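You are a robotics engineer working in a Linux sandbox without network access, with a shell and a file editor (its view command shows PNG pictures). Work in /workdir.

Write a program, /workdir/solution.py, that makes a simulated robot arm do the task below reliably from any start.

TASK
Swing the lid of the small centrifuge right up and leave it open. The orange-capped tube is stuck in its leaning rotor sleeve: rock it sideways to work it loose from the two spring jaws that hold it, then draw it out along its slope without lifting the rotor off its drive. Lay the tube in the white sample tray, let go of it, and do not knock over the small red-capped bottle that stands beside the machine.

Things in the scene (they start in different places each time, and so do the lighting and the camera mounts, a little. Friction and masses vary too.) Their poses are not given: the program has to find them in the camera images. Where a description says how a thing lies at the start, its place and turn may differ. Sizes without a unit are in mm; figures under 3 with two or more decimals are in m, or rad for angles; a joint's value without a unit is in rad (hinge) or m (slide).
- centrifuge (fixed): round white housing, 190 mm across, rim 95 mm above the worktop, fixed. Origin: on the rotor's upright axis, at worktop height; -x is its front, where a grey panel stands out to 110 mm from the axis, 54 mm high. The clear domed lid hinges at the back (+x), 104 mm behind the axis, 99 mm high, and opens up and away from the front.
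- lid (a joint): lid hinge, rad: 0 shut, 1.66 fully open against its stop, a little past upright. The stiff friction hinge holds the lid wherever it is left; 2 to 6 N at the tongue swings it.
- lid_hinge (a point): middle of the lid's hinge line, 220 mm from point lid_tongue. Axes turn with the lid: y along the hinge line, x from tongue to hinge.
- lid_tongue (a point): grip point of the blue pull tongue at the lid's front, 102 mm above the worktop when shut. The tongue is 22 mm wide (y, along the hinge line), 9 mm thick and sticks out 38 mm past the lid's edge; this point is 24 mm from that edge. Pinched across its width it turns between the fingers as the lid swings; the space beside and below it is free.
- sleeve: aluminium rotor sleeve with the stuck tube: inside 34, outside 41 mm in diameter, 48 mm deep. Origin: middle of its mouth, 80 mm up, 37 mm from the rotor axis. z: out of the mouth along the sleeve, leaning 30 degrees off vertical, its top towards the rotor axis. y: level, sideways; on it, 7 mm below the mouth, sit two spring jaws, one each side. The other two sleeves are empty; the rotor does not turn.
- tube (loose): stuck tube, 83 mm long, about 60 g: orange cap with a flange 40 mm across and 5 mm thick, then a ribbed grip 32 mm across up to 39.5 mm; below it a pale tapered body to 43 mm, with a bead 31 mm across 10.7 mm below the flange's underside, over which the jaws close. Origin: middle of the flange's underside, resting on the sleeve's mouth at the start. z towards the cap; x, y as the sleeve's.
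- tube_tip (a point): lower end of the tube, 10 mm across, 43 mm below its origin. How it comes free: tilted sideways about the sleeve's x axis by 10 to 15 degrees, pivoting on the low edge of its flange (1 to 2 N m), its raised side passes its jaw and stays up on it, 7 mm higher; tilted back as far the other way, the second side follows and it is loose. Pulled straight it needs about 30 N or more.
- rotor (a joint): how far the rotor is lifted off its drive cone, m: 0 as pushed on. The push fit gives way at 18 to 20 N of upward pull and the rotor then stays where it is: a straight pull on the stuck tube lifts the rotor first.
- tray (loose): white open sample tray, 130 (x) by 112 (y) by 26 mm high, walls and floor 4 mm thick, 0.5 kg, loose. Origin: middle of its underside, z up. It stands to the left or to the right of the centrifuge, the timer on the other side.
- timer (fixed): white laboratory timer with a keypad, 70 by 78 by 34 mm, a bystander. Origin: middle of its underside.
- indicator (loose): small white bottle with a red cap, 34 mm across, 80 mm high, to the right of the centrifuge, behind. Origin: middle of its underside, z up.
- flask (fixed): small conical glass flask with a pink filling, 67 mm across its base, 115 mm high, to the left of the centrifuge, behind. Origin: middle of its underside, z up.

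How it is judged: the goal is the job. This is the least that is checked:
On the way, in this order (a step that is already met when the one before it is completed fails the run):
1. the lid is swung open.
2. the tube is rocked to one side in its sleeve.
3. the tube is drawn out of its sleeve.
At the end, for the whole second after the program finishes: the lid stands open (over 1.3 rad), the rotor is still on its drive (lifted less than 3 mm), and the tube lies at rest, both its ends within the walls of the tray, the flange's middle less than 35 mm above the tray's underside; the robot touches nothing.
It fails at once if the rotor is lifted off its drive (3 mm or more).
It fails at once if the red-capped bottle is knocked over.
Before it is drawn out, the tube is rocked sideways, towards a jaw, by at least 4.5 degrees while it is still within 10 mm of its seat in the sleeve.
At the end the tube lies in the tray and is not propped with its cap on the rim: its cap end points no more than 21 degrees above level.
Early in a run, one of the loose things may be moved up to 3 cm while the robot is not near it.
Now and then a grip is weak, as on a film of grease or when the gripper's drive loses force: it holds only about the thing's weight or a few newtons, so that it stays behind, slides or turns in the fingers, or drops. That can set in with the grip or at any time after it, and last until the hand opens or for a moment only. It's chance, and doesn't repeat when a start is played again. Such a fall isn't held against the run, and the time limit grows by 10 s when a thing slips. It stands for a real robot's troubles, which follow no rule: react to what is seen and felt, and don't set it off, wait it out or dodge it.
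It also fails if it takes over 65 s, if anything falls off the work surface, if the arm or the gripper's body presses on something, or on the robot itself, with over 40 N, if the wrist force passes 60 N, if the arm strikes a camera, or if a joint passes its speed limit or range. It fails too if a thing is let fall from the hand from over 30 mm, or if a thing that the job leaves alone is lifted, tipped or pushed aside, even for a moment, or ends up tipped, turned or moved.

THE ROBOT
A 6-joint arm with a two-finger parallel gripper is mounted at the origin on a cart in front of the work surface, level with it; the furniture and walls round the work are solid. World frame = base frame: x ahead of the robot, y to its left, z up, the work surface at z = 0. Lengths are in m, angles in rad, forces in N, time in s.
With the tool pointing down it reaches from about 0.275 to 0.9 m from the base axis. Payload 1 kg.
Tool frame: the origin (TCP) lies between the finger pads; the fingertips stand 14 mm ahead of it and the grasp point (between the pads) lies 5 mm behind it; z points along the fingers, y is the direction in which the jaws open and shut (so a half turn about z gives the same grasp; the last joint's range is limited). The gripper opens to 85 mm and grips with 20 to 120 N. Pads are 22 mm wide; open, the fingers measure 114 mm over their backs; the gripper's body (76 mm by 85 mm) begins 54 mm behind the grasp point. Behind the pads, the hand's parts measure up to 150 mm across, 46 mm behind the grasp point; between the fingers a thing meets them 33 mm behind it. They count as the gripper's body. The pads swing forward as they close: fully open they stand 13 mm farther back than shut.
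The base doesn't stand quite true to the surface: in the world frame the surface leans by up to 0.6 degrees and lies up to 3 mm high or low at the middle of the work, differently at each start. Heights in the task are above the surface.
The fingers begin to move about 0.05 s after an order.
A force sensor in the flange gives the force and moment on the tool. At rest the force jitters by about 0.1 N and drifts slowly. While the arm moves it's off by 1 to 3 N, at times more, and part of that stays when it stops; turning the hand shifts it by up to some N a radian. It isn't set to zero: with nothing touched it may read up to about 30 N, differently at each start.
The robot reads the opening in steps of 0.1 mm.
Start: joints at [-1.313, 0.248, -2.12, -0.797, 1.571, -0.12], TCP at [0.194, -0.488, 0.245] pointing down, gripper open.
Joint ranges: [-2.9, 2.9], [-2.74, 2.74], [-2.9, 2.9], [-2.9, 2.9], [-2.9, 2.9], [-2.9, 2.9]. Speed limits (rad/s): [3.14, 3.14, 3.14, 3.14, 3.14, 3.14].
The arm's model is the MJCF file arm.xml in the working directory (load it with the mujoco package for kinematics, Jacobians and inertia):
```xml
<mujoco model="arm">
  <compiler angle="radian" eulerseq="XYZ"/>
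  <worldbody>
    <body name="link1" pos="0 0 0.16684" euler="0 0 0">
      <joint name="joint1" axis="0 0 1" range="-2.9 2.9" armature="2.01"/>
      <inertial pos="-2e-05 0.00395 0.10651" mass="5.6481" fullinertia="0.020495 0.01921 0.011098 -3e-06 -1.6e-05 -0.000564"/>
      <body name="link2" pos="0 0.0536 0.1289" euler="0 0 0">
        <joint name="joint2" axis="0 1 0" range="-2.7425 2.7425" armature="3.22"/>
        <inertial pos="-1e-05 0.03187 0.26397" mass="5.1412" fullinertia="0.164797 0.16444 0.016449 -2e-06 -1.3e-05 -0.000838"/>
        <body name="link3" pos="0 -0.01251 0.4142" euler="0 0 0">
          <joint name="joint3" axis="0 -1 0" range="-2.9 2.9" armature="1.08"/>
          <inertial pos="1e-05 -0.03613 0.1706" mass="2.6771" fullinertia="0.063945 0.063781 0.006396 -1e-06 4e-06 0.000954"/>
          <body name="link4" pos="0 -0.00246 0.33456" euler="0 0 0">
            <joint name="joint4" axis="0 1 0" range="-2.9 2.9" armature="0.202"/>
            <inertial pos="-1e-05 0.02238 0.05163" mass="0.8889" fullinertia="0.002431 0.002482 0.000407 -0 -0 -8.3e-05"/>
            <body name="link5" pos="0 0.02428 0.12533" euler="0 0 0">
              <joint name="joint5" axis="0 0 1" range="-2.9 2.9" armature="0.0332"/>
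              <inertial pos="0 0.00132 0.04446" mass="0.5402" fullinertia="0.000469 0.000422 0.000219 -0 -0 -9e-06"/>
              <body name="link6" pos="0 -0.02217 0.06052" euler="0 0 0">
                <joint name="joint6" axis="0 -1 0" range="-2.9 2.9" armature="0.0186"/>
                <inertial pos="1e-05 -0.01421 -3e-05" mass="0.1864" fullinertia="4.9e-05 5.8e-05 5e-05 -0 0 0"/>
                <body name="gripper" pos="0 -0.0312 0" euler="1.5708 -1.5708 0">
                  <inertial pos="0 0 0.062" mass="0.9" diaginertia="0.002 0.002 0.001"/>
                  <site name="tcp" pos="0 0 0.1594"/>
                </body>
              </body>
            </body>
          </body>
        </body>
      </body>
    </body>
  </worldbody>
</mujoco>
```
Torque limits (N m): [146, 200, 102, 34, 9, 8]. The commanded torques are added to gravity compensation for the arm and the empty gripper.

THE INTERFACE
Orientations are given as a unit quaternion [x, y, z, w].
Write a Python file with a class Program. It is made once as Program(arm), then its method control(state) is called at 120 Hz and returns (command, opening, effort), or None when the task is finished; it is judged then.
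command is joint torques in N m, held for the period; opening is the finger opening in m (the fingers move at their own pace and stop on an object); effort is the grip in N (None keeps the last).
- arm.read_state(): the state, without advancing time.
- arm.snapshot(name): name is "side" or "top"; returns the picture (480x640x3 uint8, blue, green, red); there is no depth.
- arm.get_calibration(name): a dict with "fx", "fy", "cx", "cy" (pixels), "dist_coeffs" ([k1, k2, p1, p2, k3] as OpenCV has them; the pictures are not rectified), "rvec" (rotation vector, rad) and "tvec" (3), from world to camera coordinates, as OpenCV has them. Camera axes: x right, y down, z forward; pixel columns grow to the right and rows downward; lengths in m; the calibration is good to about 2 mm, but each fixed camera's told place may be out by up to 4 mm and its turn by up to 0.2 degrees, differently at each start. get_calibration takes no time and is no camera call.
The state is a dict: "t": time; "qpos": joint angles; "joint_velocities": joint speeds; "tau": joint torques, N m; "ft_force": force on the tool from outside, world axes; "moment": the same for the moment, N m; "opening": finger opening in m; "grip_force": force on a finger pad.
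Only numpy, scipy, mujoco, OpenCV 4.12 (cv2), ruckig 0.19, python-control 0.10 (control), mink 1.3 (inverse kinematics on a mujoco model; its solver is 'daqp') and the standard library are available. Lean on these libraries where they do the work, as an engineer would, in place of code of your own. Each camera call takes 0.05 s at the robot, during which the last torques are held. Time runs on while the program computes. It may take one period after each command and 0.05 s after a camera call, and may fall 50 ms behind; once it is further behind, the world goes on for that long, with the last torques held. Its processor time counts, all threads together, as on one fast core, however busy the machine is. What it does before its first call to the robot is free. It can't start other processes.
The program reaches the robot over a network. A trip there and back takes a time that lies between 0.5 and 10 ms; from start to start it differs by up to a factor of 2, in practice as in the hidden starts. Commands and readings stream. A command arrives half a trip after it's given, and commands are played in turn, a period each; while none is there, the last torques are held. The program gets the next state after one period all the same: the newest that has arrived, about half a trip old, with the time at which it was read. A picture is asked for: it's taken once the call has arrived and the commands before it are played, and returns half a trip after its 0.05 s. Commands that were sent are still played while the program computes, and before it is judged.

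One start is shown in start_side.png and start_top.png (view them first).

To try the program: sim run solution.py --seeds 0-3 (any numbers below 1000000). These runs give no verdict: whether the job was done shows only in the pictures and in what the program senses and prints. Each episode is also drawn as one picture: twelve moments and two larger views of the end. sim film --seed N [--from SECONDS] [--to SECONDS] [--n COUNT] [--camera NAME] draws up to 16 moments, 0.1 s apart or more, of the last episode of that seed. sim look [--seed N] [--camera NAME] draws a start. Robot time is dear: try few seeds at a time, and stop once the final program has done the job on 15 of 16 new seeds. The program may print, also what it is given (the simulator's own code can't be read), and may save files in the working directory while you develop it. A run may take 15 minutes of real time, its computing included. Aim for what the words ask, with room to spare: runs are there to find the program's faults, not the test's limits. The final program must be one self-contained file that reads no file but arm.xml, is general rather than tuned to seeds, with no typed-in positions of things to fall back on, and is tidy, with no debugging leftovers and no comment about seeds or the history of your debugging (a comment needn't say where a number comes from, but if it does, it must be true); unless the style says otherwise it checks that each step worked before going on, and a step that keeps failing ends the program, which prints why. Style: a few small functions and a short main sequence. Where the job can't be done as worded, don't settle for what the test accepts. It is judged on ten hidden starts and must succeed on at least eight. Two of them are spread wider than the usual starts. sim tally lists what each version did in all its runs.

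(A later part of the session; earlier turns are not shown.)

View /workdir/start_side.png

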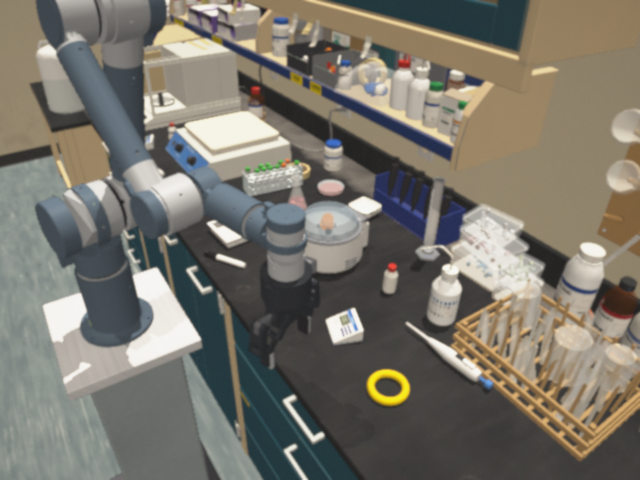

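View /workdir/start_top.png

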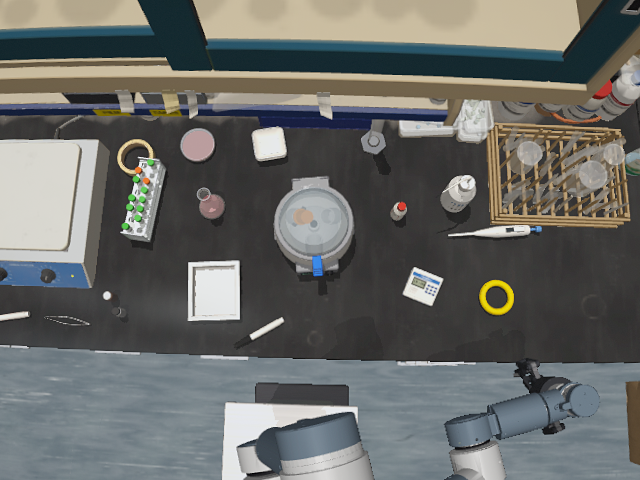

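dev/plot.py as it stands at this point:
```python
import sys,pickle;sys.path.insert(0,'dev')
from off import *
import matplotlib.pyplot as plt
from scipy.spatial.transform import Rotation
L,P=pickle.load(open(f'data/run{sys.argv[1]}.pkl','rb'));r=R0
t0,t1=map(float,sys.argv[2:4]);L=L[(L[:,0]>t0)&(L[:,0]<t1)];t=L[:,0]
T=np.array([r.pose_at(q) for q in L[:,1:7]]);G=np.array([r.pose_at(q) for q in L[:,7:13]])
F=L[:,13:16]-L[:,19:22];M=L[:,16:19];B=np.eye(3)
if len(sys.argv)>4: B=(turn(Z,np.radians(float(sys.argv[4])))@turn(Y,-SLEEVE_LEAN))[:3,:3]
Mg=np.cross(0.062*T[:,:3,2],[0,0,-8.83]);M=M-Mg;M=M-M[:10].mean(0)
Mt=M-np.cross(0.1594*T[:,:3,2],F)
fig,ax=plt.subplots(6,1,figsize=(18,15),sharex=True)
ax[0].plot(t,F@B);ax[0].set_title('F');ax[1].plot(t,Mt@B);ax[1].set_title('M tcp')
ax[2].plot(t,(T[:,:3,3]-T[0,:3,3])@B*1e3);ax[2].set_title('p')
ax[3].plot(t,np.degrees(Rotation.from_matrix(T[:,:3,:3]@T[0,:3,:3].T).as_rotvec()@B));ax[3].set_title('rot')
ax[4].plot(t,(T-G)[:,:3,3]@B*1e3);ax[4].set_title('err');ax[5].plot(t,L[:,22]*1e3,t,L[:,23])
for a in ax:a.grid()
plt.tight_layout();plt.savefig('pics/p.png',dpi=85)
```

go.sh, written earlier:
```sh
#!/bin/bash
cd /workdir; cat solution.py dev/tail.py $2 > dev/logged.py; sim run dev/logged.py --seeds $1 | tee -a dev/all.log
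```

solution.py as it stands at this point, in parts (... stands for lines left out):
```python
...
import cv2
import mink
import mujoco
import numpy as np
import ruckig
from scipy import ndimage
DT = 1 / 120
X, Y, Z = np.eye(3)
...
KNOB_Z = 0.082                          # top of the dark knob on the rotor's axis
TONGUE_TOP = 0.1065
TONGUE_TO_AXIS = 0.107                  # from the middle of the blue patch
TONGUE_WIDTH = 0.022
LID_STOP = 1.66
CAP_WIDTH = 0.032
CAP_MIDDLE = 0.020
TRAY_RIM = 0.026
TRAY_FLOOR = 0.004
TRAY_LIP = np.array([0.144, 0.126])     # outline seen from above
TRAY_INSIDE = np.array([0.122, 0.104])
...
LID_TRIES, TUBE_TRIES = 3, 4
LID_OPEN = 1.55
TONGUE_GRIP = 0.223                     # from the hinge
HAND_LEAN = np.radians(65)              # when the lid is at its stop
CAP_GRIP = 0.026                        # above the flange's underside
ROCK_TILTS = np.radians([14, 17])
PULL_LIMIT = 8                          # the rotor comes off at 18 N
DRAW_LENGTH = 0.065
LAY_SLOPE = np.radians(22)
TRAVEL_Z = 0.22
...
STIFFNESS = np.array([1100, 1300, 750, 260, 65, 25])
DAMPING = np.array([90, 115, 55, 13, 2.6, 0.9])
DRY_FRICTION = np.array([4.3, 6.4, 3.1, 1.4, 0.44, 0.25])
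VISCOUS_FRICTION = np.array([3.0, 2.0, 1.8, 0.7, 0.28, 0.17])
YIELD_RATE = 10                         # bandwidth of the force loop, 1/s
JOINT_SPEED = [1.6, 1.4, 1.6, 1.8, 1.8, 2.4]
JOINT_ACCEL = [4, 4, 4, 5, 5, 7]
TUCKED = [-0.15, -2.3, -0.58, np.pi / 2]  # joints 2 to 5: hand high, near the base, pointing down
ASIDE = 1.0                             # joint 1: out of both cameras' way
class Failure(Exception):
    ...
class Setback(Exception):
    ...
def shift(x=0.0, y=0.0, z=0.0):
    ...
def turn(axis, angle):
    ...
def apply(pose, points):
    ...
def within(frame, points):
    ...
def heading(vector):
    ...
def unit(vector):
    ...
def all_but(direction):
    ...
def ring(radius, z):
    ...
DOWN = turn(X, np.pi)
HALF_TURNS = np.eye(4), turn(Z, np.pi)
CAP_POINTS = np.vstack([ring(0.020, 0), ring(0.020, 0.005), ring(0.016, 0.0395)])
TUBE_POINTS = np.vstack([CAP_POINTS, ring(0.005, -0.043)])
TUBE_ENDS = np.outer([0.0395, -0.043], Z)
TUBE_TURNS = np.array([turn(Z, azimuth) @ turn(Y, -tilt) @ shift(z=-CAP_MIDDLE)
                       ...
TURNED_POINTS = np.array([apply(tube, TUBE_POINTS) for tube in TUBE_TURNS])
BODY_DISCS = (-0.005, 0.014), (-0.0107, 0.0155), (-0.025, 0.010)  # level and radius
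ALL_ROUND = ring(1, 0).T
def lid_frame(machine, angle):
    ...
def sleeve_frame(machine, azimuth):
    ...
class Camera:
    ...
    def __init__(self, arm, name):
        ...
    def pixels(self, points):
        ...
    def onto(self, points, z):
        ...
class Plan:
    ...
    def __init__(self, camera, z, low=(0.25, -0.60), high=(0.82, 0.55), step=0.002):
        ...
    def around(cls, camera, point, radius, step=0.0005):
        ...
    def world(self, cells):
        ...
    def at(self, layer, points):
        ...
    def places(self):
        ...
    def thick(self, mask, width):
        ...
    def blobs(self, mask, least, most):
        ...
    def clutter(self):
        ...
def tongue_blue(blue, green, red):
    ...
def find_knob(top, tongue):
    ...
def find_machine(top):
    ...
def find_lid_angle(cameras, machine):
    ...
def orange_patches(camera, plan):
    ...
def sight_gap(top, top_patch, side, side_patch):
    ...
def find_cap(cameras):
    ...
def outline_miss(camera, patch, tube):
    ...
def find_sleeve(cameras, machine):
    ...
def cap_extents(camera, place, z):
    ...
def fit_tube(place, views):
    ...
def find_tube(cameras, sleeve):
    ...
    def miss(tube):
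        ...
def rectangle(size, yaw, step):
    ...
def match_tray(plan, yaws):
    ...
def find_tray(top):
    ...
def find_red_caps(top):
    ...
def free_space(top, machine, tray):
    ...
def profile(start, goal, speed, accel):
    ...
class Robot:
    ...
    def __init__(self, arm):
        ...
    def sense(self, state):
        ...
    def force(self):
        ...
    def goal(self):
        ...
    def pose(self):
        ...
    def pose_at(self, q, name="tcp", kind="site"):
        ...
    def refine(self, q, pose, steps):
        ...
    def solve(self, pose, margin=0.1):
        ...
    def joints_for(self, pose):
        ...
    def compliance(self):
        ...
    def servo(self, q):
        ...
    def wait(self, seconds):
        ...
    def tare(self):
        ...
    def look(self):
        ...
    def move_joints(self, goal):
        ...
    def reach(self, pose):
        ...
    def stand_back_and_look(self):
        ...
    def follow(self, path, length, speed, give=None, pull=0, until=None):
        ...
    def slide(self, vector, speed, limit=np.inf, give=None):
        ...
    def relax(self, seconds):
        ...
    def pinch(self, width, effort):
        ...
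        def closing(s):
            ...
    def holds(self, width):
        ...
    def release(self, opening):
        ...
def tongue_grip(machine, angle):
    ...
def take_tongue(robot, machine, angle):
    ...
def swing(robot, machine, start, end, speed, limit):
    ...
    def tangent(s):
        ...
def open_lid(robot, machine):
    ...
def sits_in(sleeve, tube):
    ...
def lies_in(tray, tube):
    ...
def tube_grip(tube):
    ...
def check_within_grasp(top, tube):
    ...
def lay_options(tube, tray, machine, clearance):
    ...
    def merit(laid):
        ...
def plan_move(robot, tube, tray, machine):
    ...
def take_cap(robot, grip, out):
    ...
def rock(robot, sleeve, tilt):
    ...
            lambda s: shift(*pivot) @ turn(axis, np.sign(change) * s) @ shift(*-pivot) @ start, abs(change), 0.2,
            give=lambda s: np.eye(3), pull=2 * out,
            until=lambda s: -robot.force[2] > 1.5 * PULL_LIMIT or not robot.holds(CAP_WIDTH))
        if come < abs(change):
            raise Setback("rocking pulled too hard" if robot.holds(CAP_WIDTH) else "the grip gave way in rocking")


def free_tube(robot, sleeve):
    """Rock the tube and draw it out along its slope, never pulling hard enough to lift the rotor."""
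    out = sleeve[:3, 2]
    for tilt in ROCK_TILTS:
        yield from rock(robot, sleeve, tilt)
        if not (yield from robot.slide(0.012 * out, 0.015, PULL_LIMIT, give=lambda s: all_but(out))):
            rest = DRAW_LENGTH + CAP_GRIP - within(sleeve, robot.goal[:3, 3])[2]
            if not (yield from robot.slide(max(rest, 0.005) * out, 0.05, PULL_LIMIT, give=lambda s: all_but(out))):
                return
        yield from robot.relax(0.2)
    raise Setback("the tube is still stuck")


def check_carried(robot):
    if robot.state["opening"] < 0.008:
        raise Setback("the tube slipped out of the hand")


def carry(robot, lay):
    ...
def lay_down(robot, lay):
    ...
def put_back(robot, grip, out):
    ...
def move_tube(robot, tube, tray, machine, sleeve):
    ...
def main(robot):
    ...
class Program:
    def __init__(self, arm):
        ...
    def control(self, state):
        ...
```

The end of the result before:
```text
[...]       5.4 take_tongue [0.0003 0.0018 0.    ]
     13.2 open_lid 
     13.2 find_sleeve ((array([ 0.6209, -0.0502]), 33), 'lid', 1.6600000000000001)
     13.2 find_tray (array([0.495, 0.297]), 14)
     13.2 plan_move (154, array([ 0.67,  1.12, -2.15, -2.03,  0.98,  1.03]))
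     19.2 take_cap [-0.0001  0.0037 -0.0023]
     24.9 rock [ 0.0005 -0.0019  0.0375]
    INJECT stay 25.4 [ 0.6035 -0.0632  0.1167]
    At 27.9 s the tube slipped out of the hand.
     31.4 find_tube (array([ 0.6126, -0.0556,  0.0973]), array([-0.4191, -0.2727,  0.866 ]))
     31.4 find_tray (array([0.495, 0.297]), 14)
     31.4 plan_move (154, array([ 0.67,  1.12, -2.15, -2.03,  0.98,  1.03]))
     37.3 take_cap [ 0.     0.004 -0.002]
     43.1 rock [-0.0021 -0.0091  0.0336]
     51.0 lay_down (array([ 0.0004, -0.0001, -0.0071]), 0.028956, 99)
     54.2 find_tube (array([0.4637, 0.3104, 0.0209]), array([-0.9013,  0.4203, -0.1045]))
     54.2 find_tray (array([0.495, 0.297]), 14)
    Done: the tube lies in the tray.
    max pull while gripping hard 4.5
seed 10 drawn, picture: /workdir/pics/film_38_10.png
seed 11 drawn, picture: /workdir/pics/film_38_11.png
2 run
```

```bash
cd /workdir; python dev/plot.py 198674 40 46; sim film --seed 10 --from 37 --to 46 --n 12; sim tally
```

View /workdir/pics/film_38_10.png

View /workdir/pics/p.png

```text
picture: /workdir/pics/part_0_10.png
version 1, dev/grab.py: 2 runs, on seeds 0-1; peak wrist force 1 N, highest fall 0 mm
version 2, dev/grab.py: 16 runs, on seeds 0-15; peak wrist force 1 N, highest fall 0 mm
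version 3, dev/ident.py: 2 runs, on seeds 0-1; peak wrist force 0 N, highest fall 0 mm
version 4, dev/ident.py: 2 runs, on seeds 0-1; peak wrist force 2 N, highest fall 0 mm
version 5, dev/logged.py: 7 runs, on seeds 0-6; peak wrist force 26 N, highest fall 8 mm
version 6, dev/ident2.py: 1 runs, on seeds 6; peak wrist force 2 N, highest fall 0 mm
version 7, dev/logged.py: 2 runs, on seeds 3,6; peak wrist force 20 N, highest fall 0 mm
version 8, dev/logged.py: 3 runs, on seeds 7-9; peak wrist force 16 N, highest fall 38 mm
version 9, dev/logged.py: 3 runs, on seeds 8,10-11; peak wrist force 20 N, highest fall 127 mm
The program as it stands hasn't run.
```

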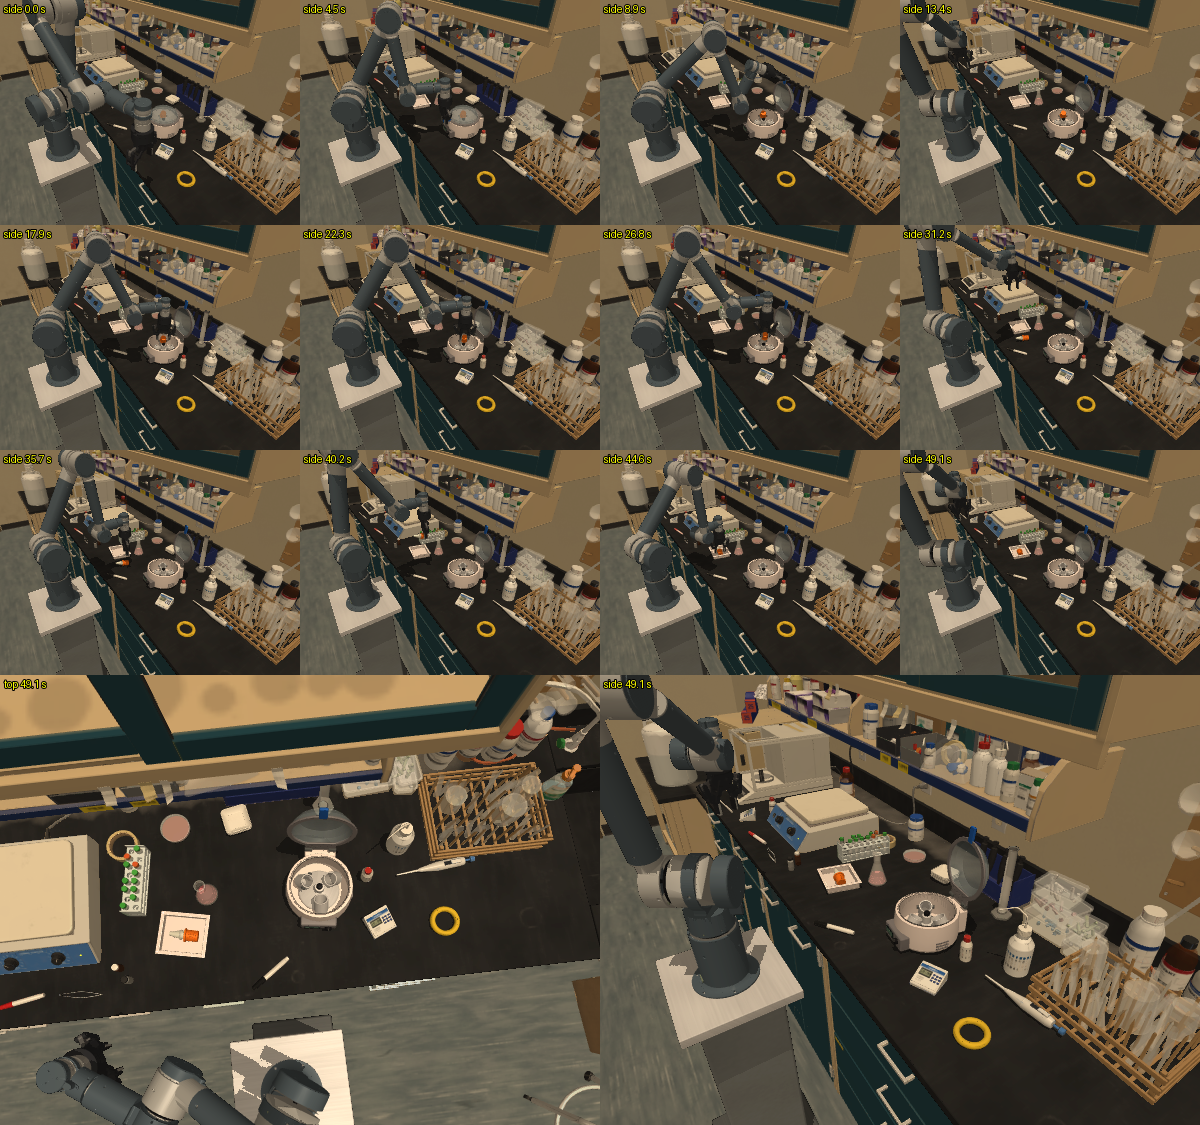

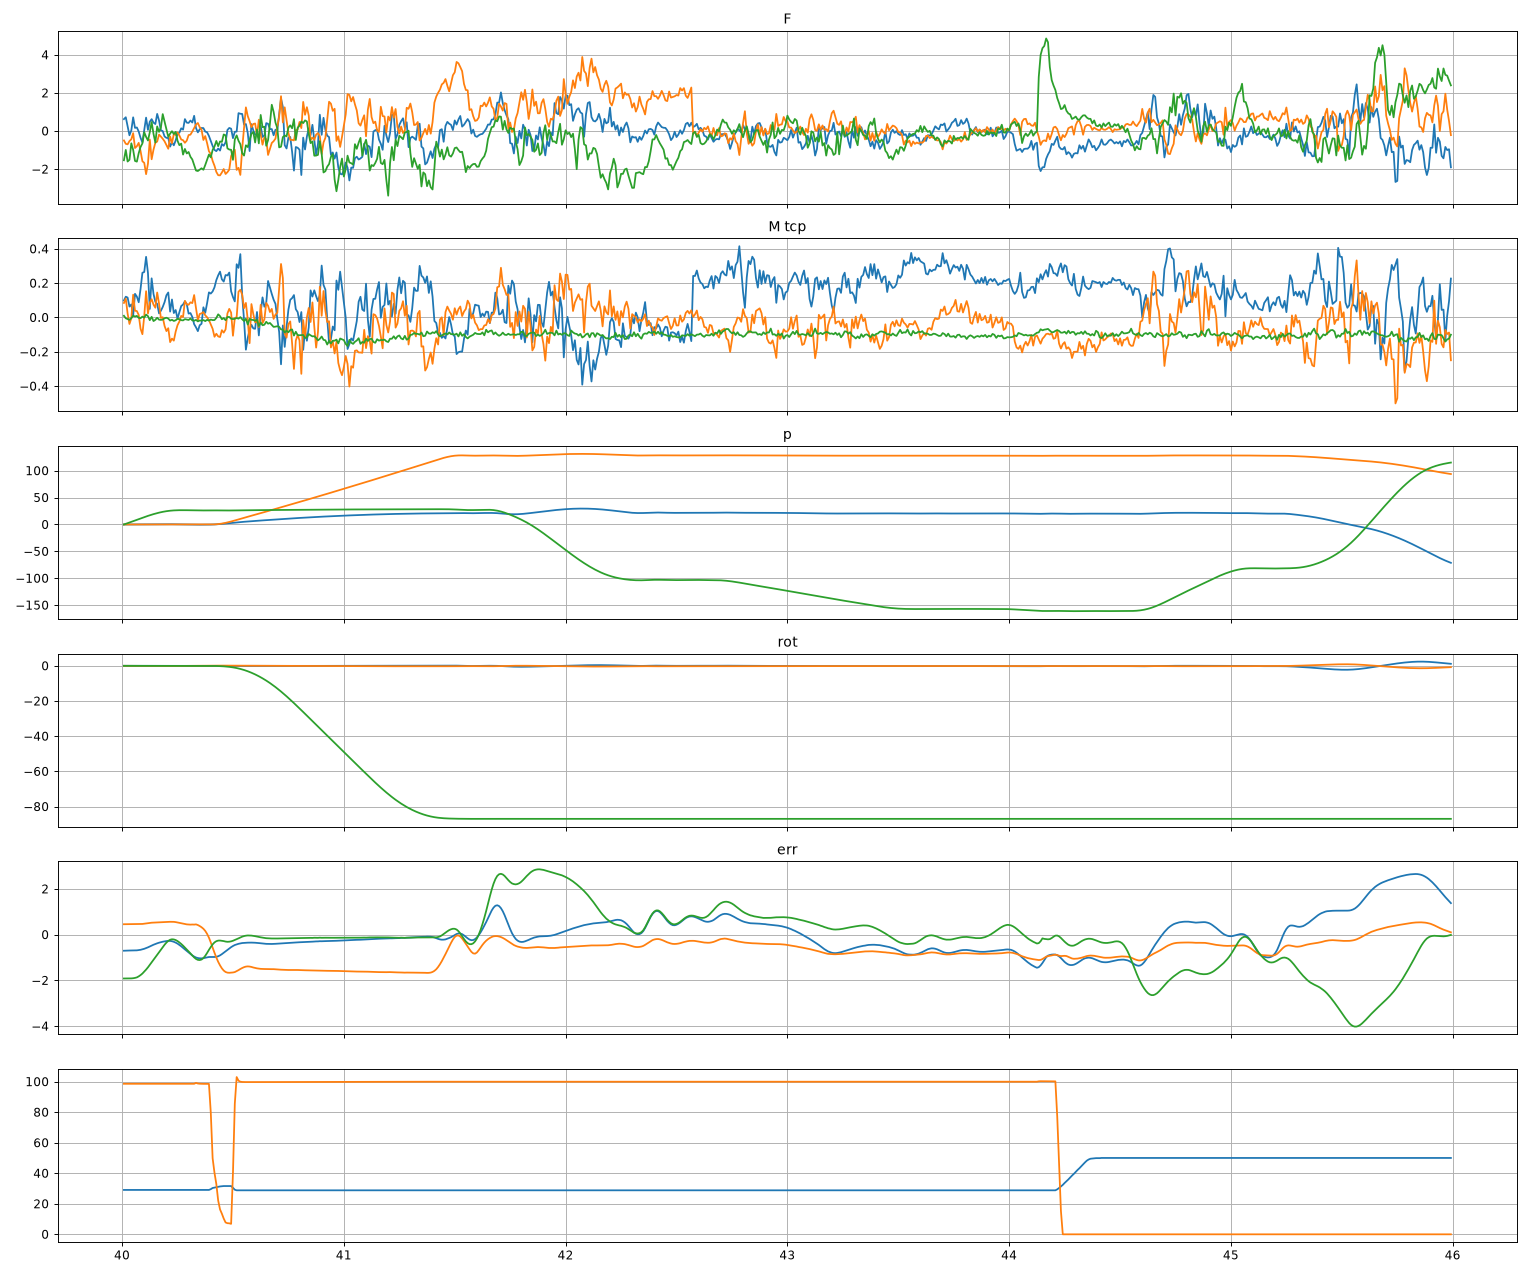

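```bash
cd /workdir; python dev/plot.py 664209 35 47 33; cp pics/p.png pics/p3.png; python - <<'E'
s=open('solution.py').read()
a=s.index("def free_tube");b=s.index("def check_carried")
s=s[:a]+'''def draw(robot, sleeve, rise, speed):
    """Draw the tube along its slope to a height above its seat. Returns False if it pulls on the rotor instead."""
    out = sleeve[:3, 2]
    rest = max(rise + CAP_GRIP - within(sleeve, robot.goal[:3, 3])[2], 0.005)
    return not (yield from robot.slide(rest * out, speed, PULL_LIMIT, give=lambda s: all_but(out)))


def free_tube(robot, sleeve):
    """Rock the tube and draw it out, checking the grip once more while the sleeve would still catch it."""
    for tilt in ROCK_TILTS:
        yield from rock(robot, sleeve, tilt)
        if (yield from draw(robot, sleeve, 0.028, 0.015)):
            if not robot.holds(CAP_WIDTH):
                raise Setback("the grip gave way in drawing")
            if (yield from draw(robot, sleeve, DRAW_LENGTH, 0.05)):
                return
        yield from robot.relax(0.2)
    raise Setback("the tube is still stuck")


'''+s[b:]
open('solution.py','w').write(s)
E
cat > dev/inject2.py <<'E'

ROCK_TILTS=np.radians([2,17])
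_pm=plan_move
def plan_move(robot,tube,*a):
    g,l=_pm(robot,tube,*a)
    if tube[2,2]>.8:
        ax=unit(np.cross(l[:3,2],-Z)); l=shift(*l[:3,3])@turn(ax,np.radians(28))@shift(*-l[:3,3])@l
    return g,l
E
dev/go.sh 13 dev/inject2.py; python dev/plot.py 439005 18 42 30
```

View /workdir/pics/p3.png

View /workdir/pics/p.png

```text
seed 13: ran (40.58 s, 0.75 s of it while the program computed)
  peaks (forces smoothed over 0.04 s; joint_speed as a share of its limit): {'wrist_N': 14.71, 'joint_speed': 0.76}
  printed:
    KEY 439005
      0.2 find_machine (array([0.6016, 0.0566]), -5)
      5.6 take_tongue [-0.     -0.0002 -0.    ]
     13.2 open_lid 
     13.2 find_sleeve ((array([0.6319, 0.0775]), 35), 'lid', 1.6600000000000001)
     13.2 find_tray (array([ 0.432, -0.382]), 160)
     13.2 plan_move (50, array([-0.57,  0.92, -1.99, -1.24,  0.91,  1.74]))
     19.1 take_cap [-0.0002 -0.0007 -0.001 ]
     20.8 rock [-0.      0.0008  0.0269]
     28.3 rock [0.     0.0009 0.0341]
     35.0 lay_down (array([ 0.002 , -0.0025,  0.0238]), 0.029337, 102)
     38.8 find_tube (array([ 0.4689, -0.3646,  0.0207]), array([ 0.1727,  0.9794, -0.1045]))
     38.8 find_tray (array([ 0.432, -0.382]), 160)
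    Done: the tube lies in the tray.
    max pull while gripping hard 10.7
seed 13 drawn, picture: /workdir/pics/film_39_13.png
1 run
Traceback (most recent call last):
  File "/workdir/dev/plot.py", line 9, in <module>
    if len(sys.argv)>4: B=(turn(Z,np.radians(float(sys.argv[4])))@turn(Y,-SLEEVE_LEAN))[:3,:3]
                                                                          ^^^^^^^^^^^
NameError: name 'SLEEVE_LEAN' is not defined
Traceback (most recent call last):
  File "/workdir/dev/plot.py", line 9, in <module>
    if len(sys.argv)>4: B=(turn(Z,np.radians(float(sys.argv[4])))@turn(Y,-SLEEVE_LEAN))[:3,:3]
                                                                          ^^^^^^^^^^^
NameError: name 'SLEEVE_LEAN' is not defined
```

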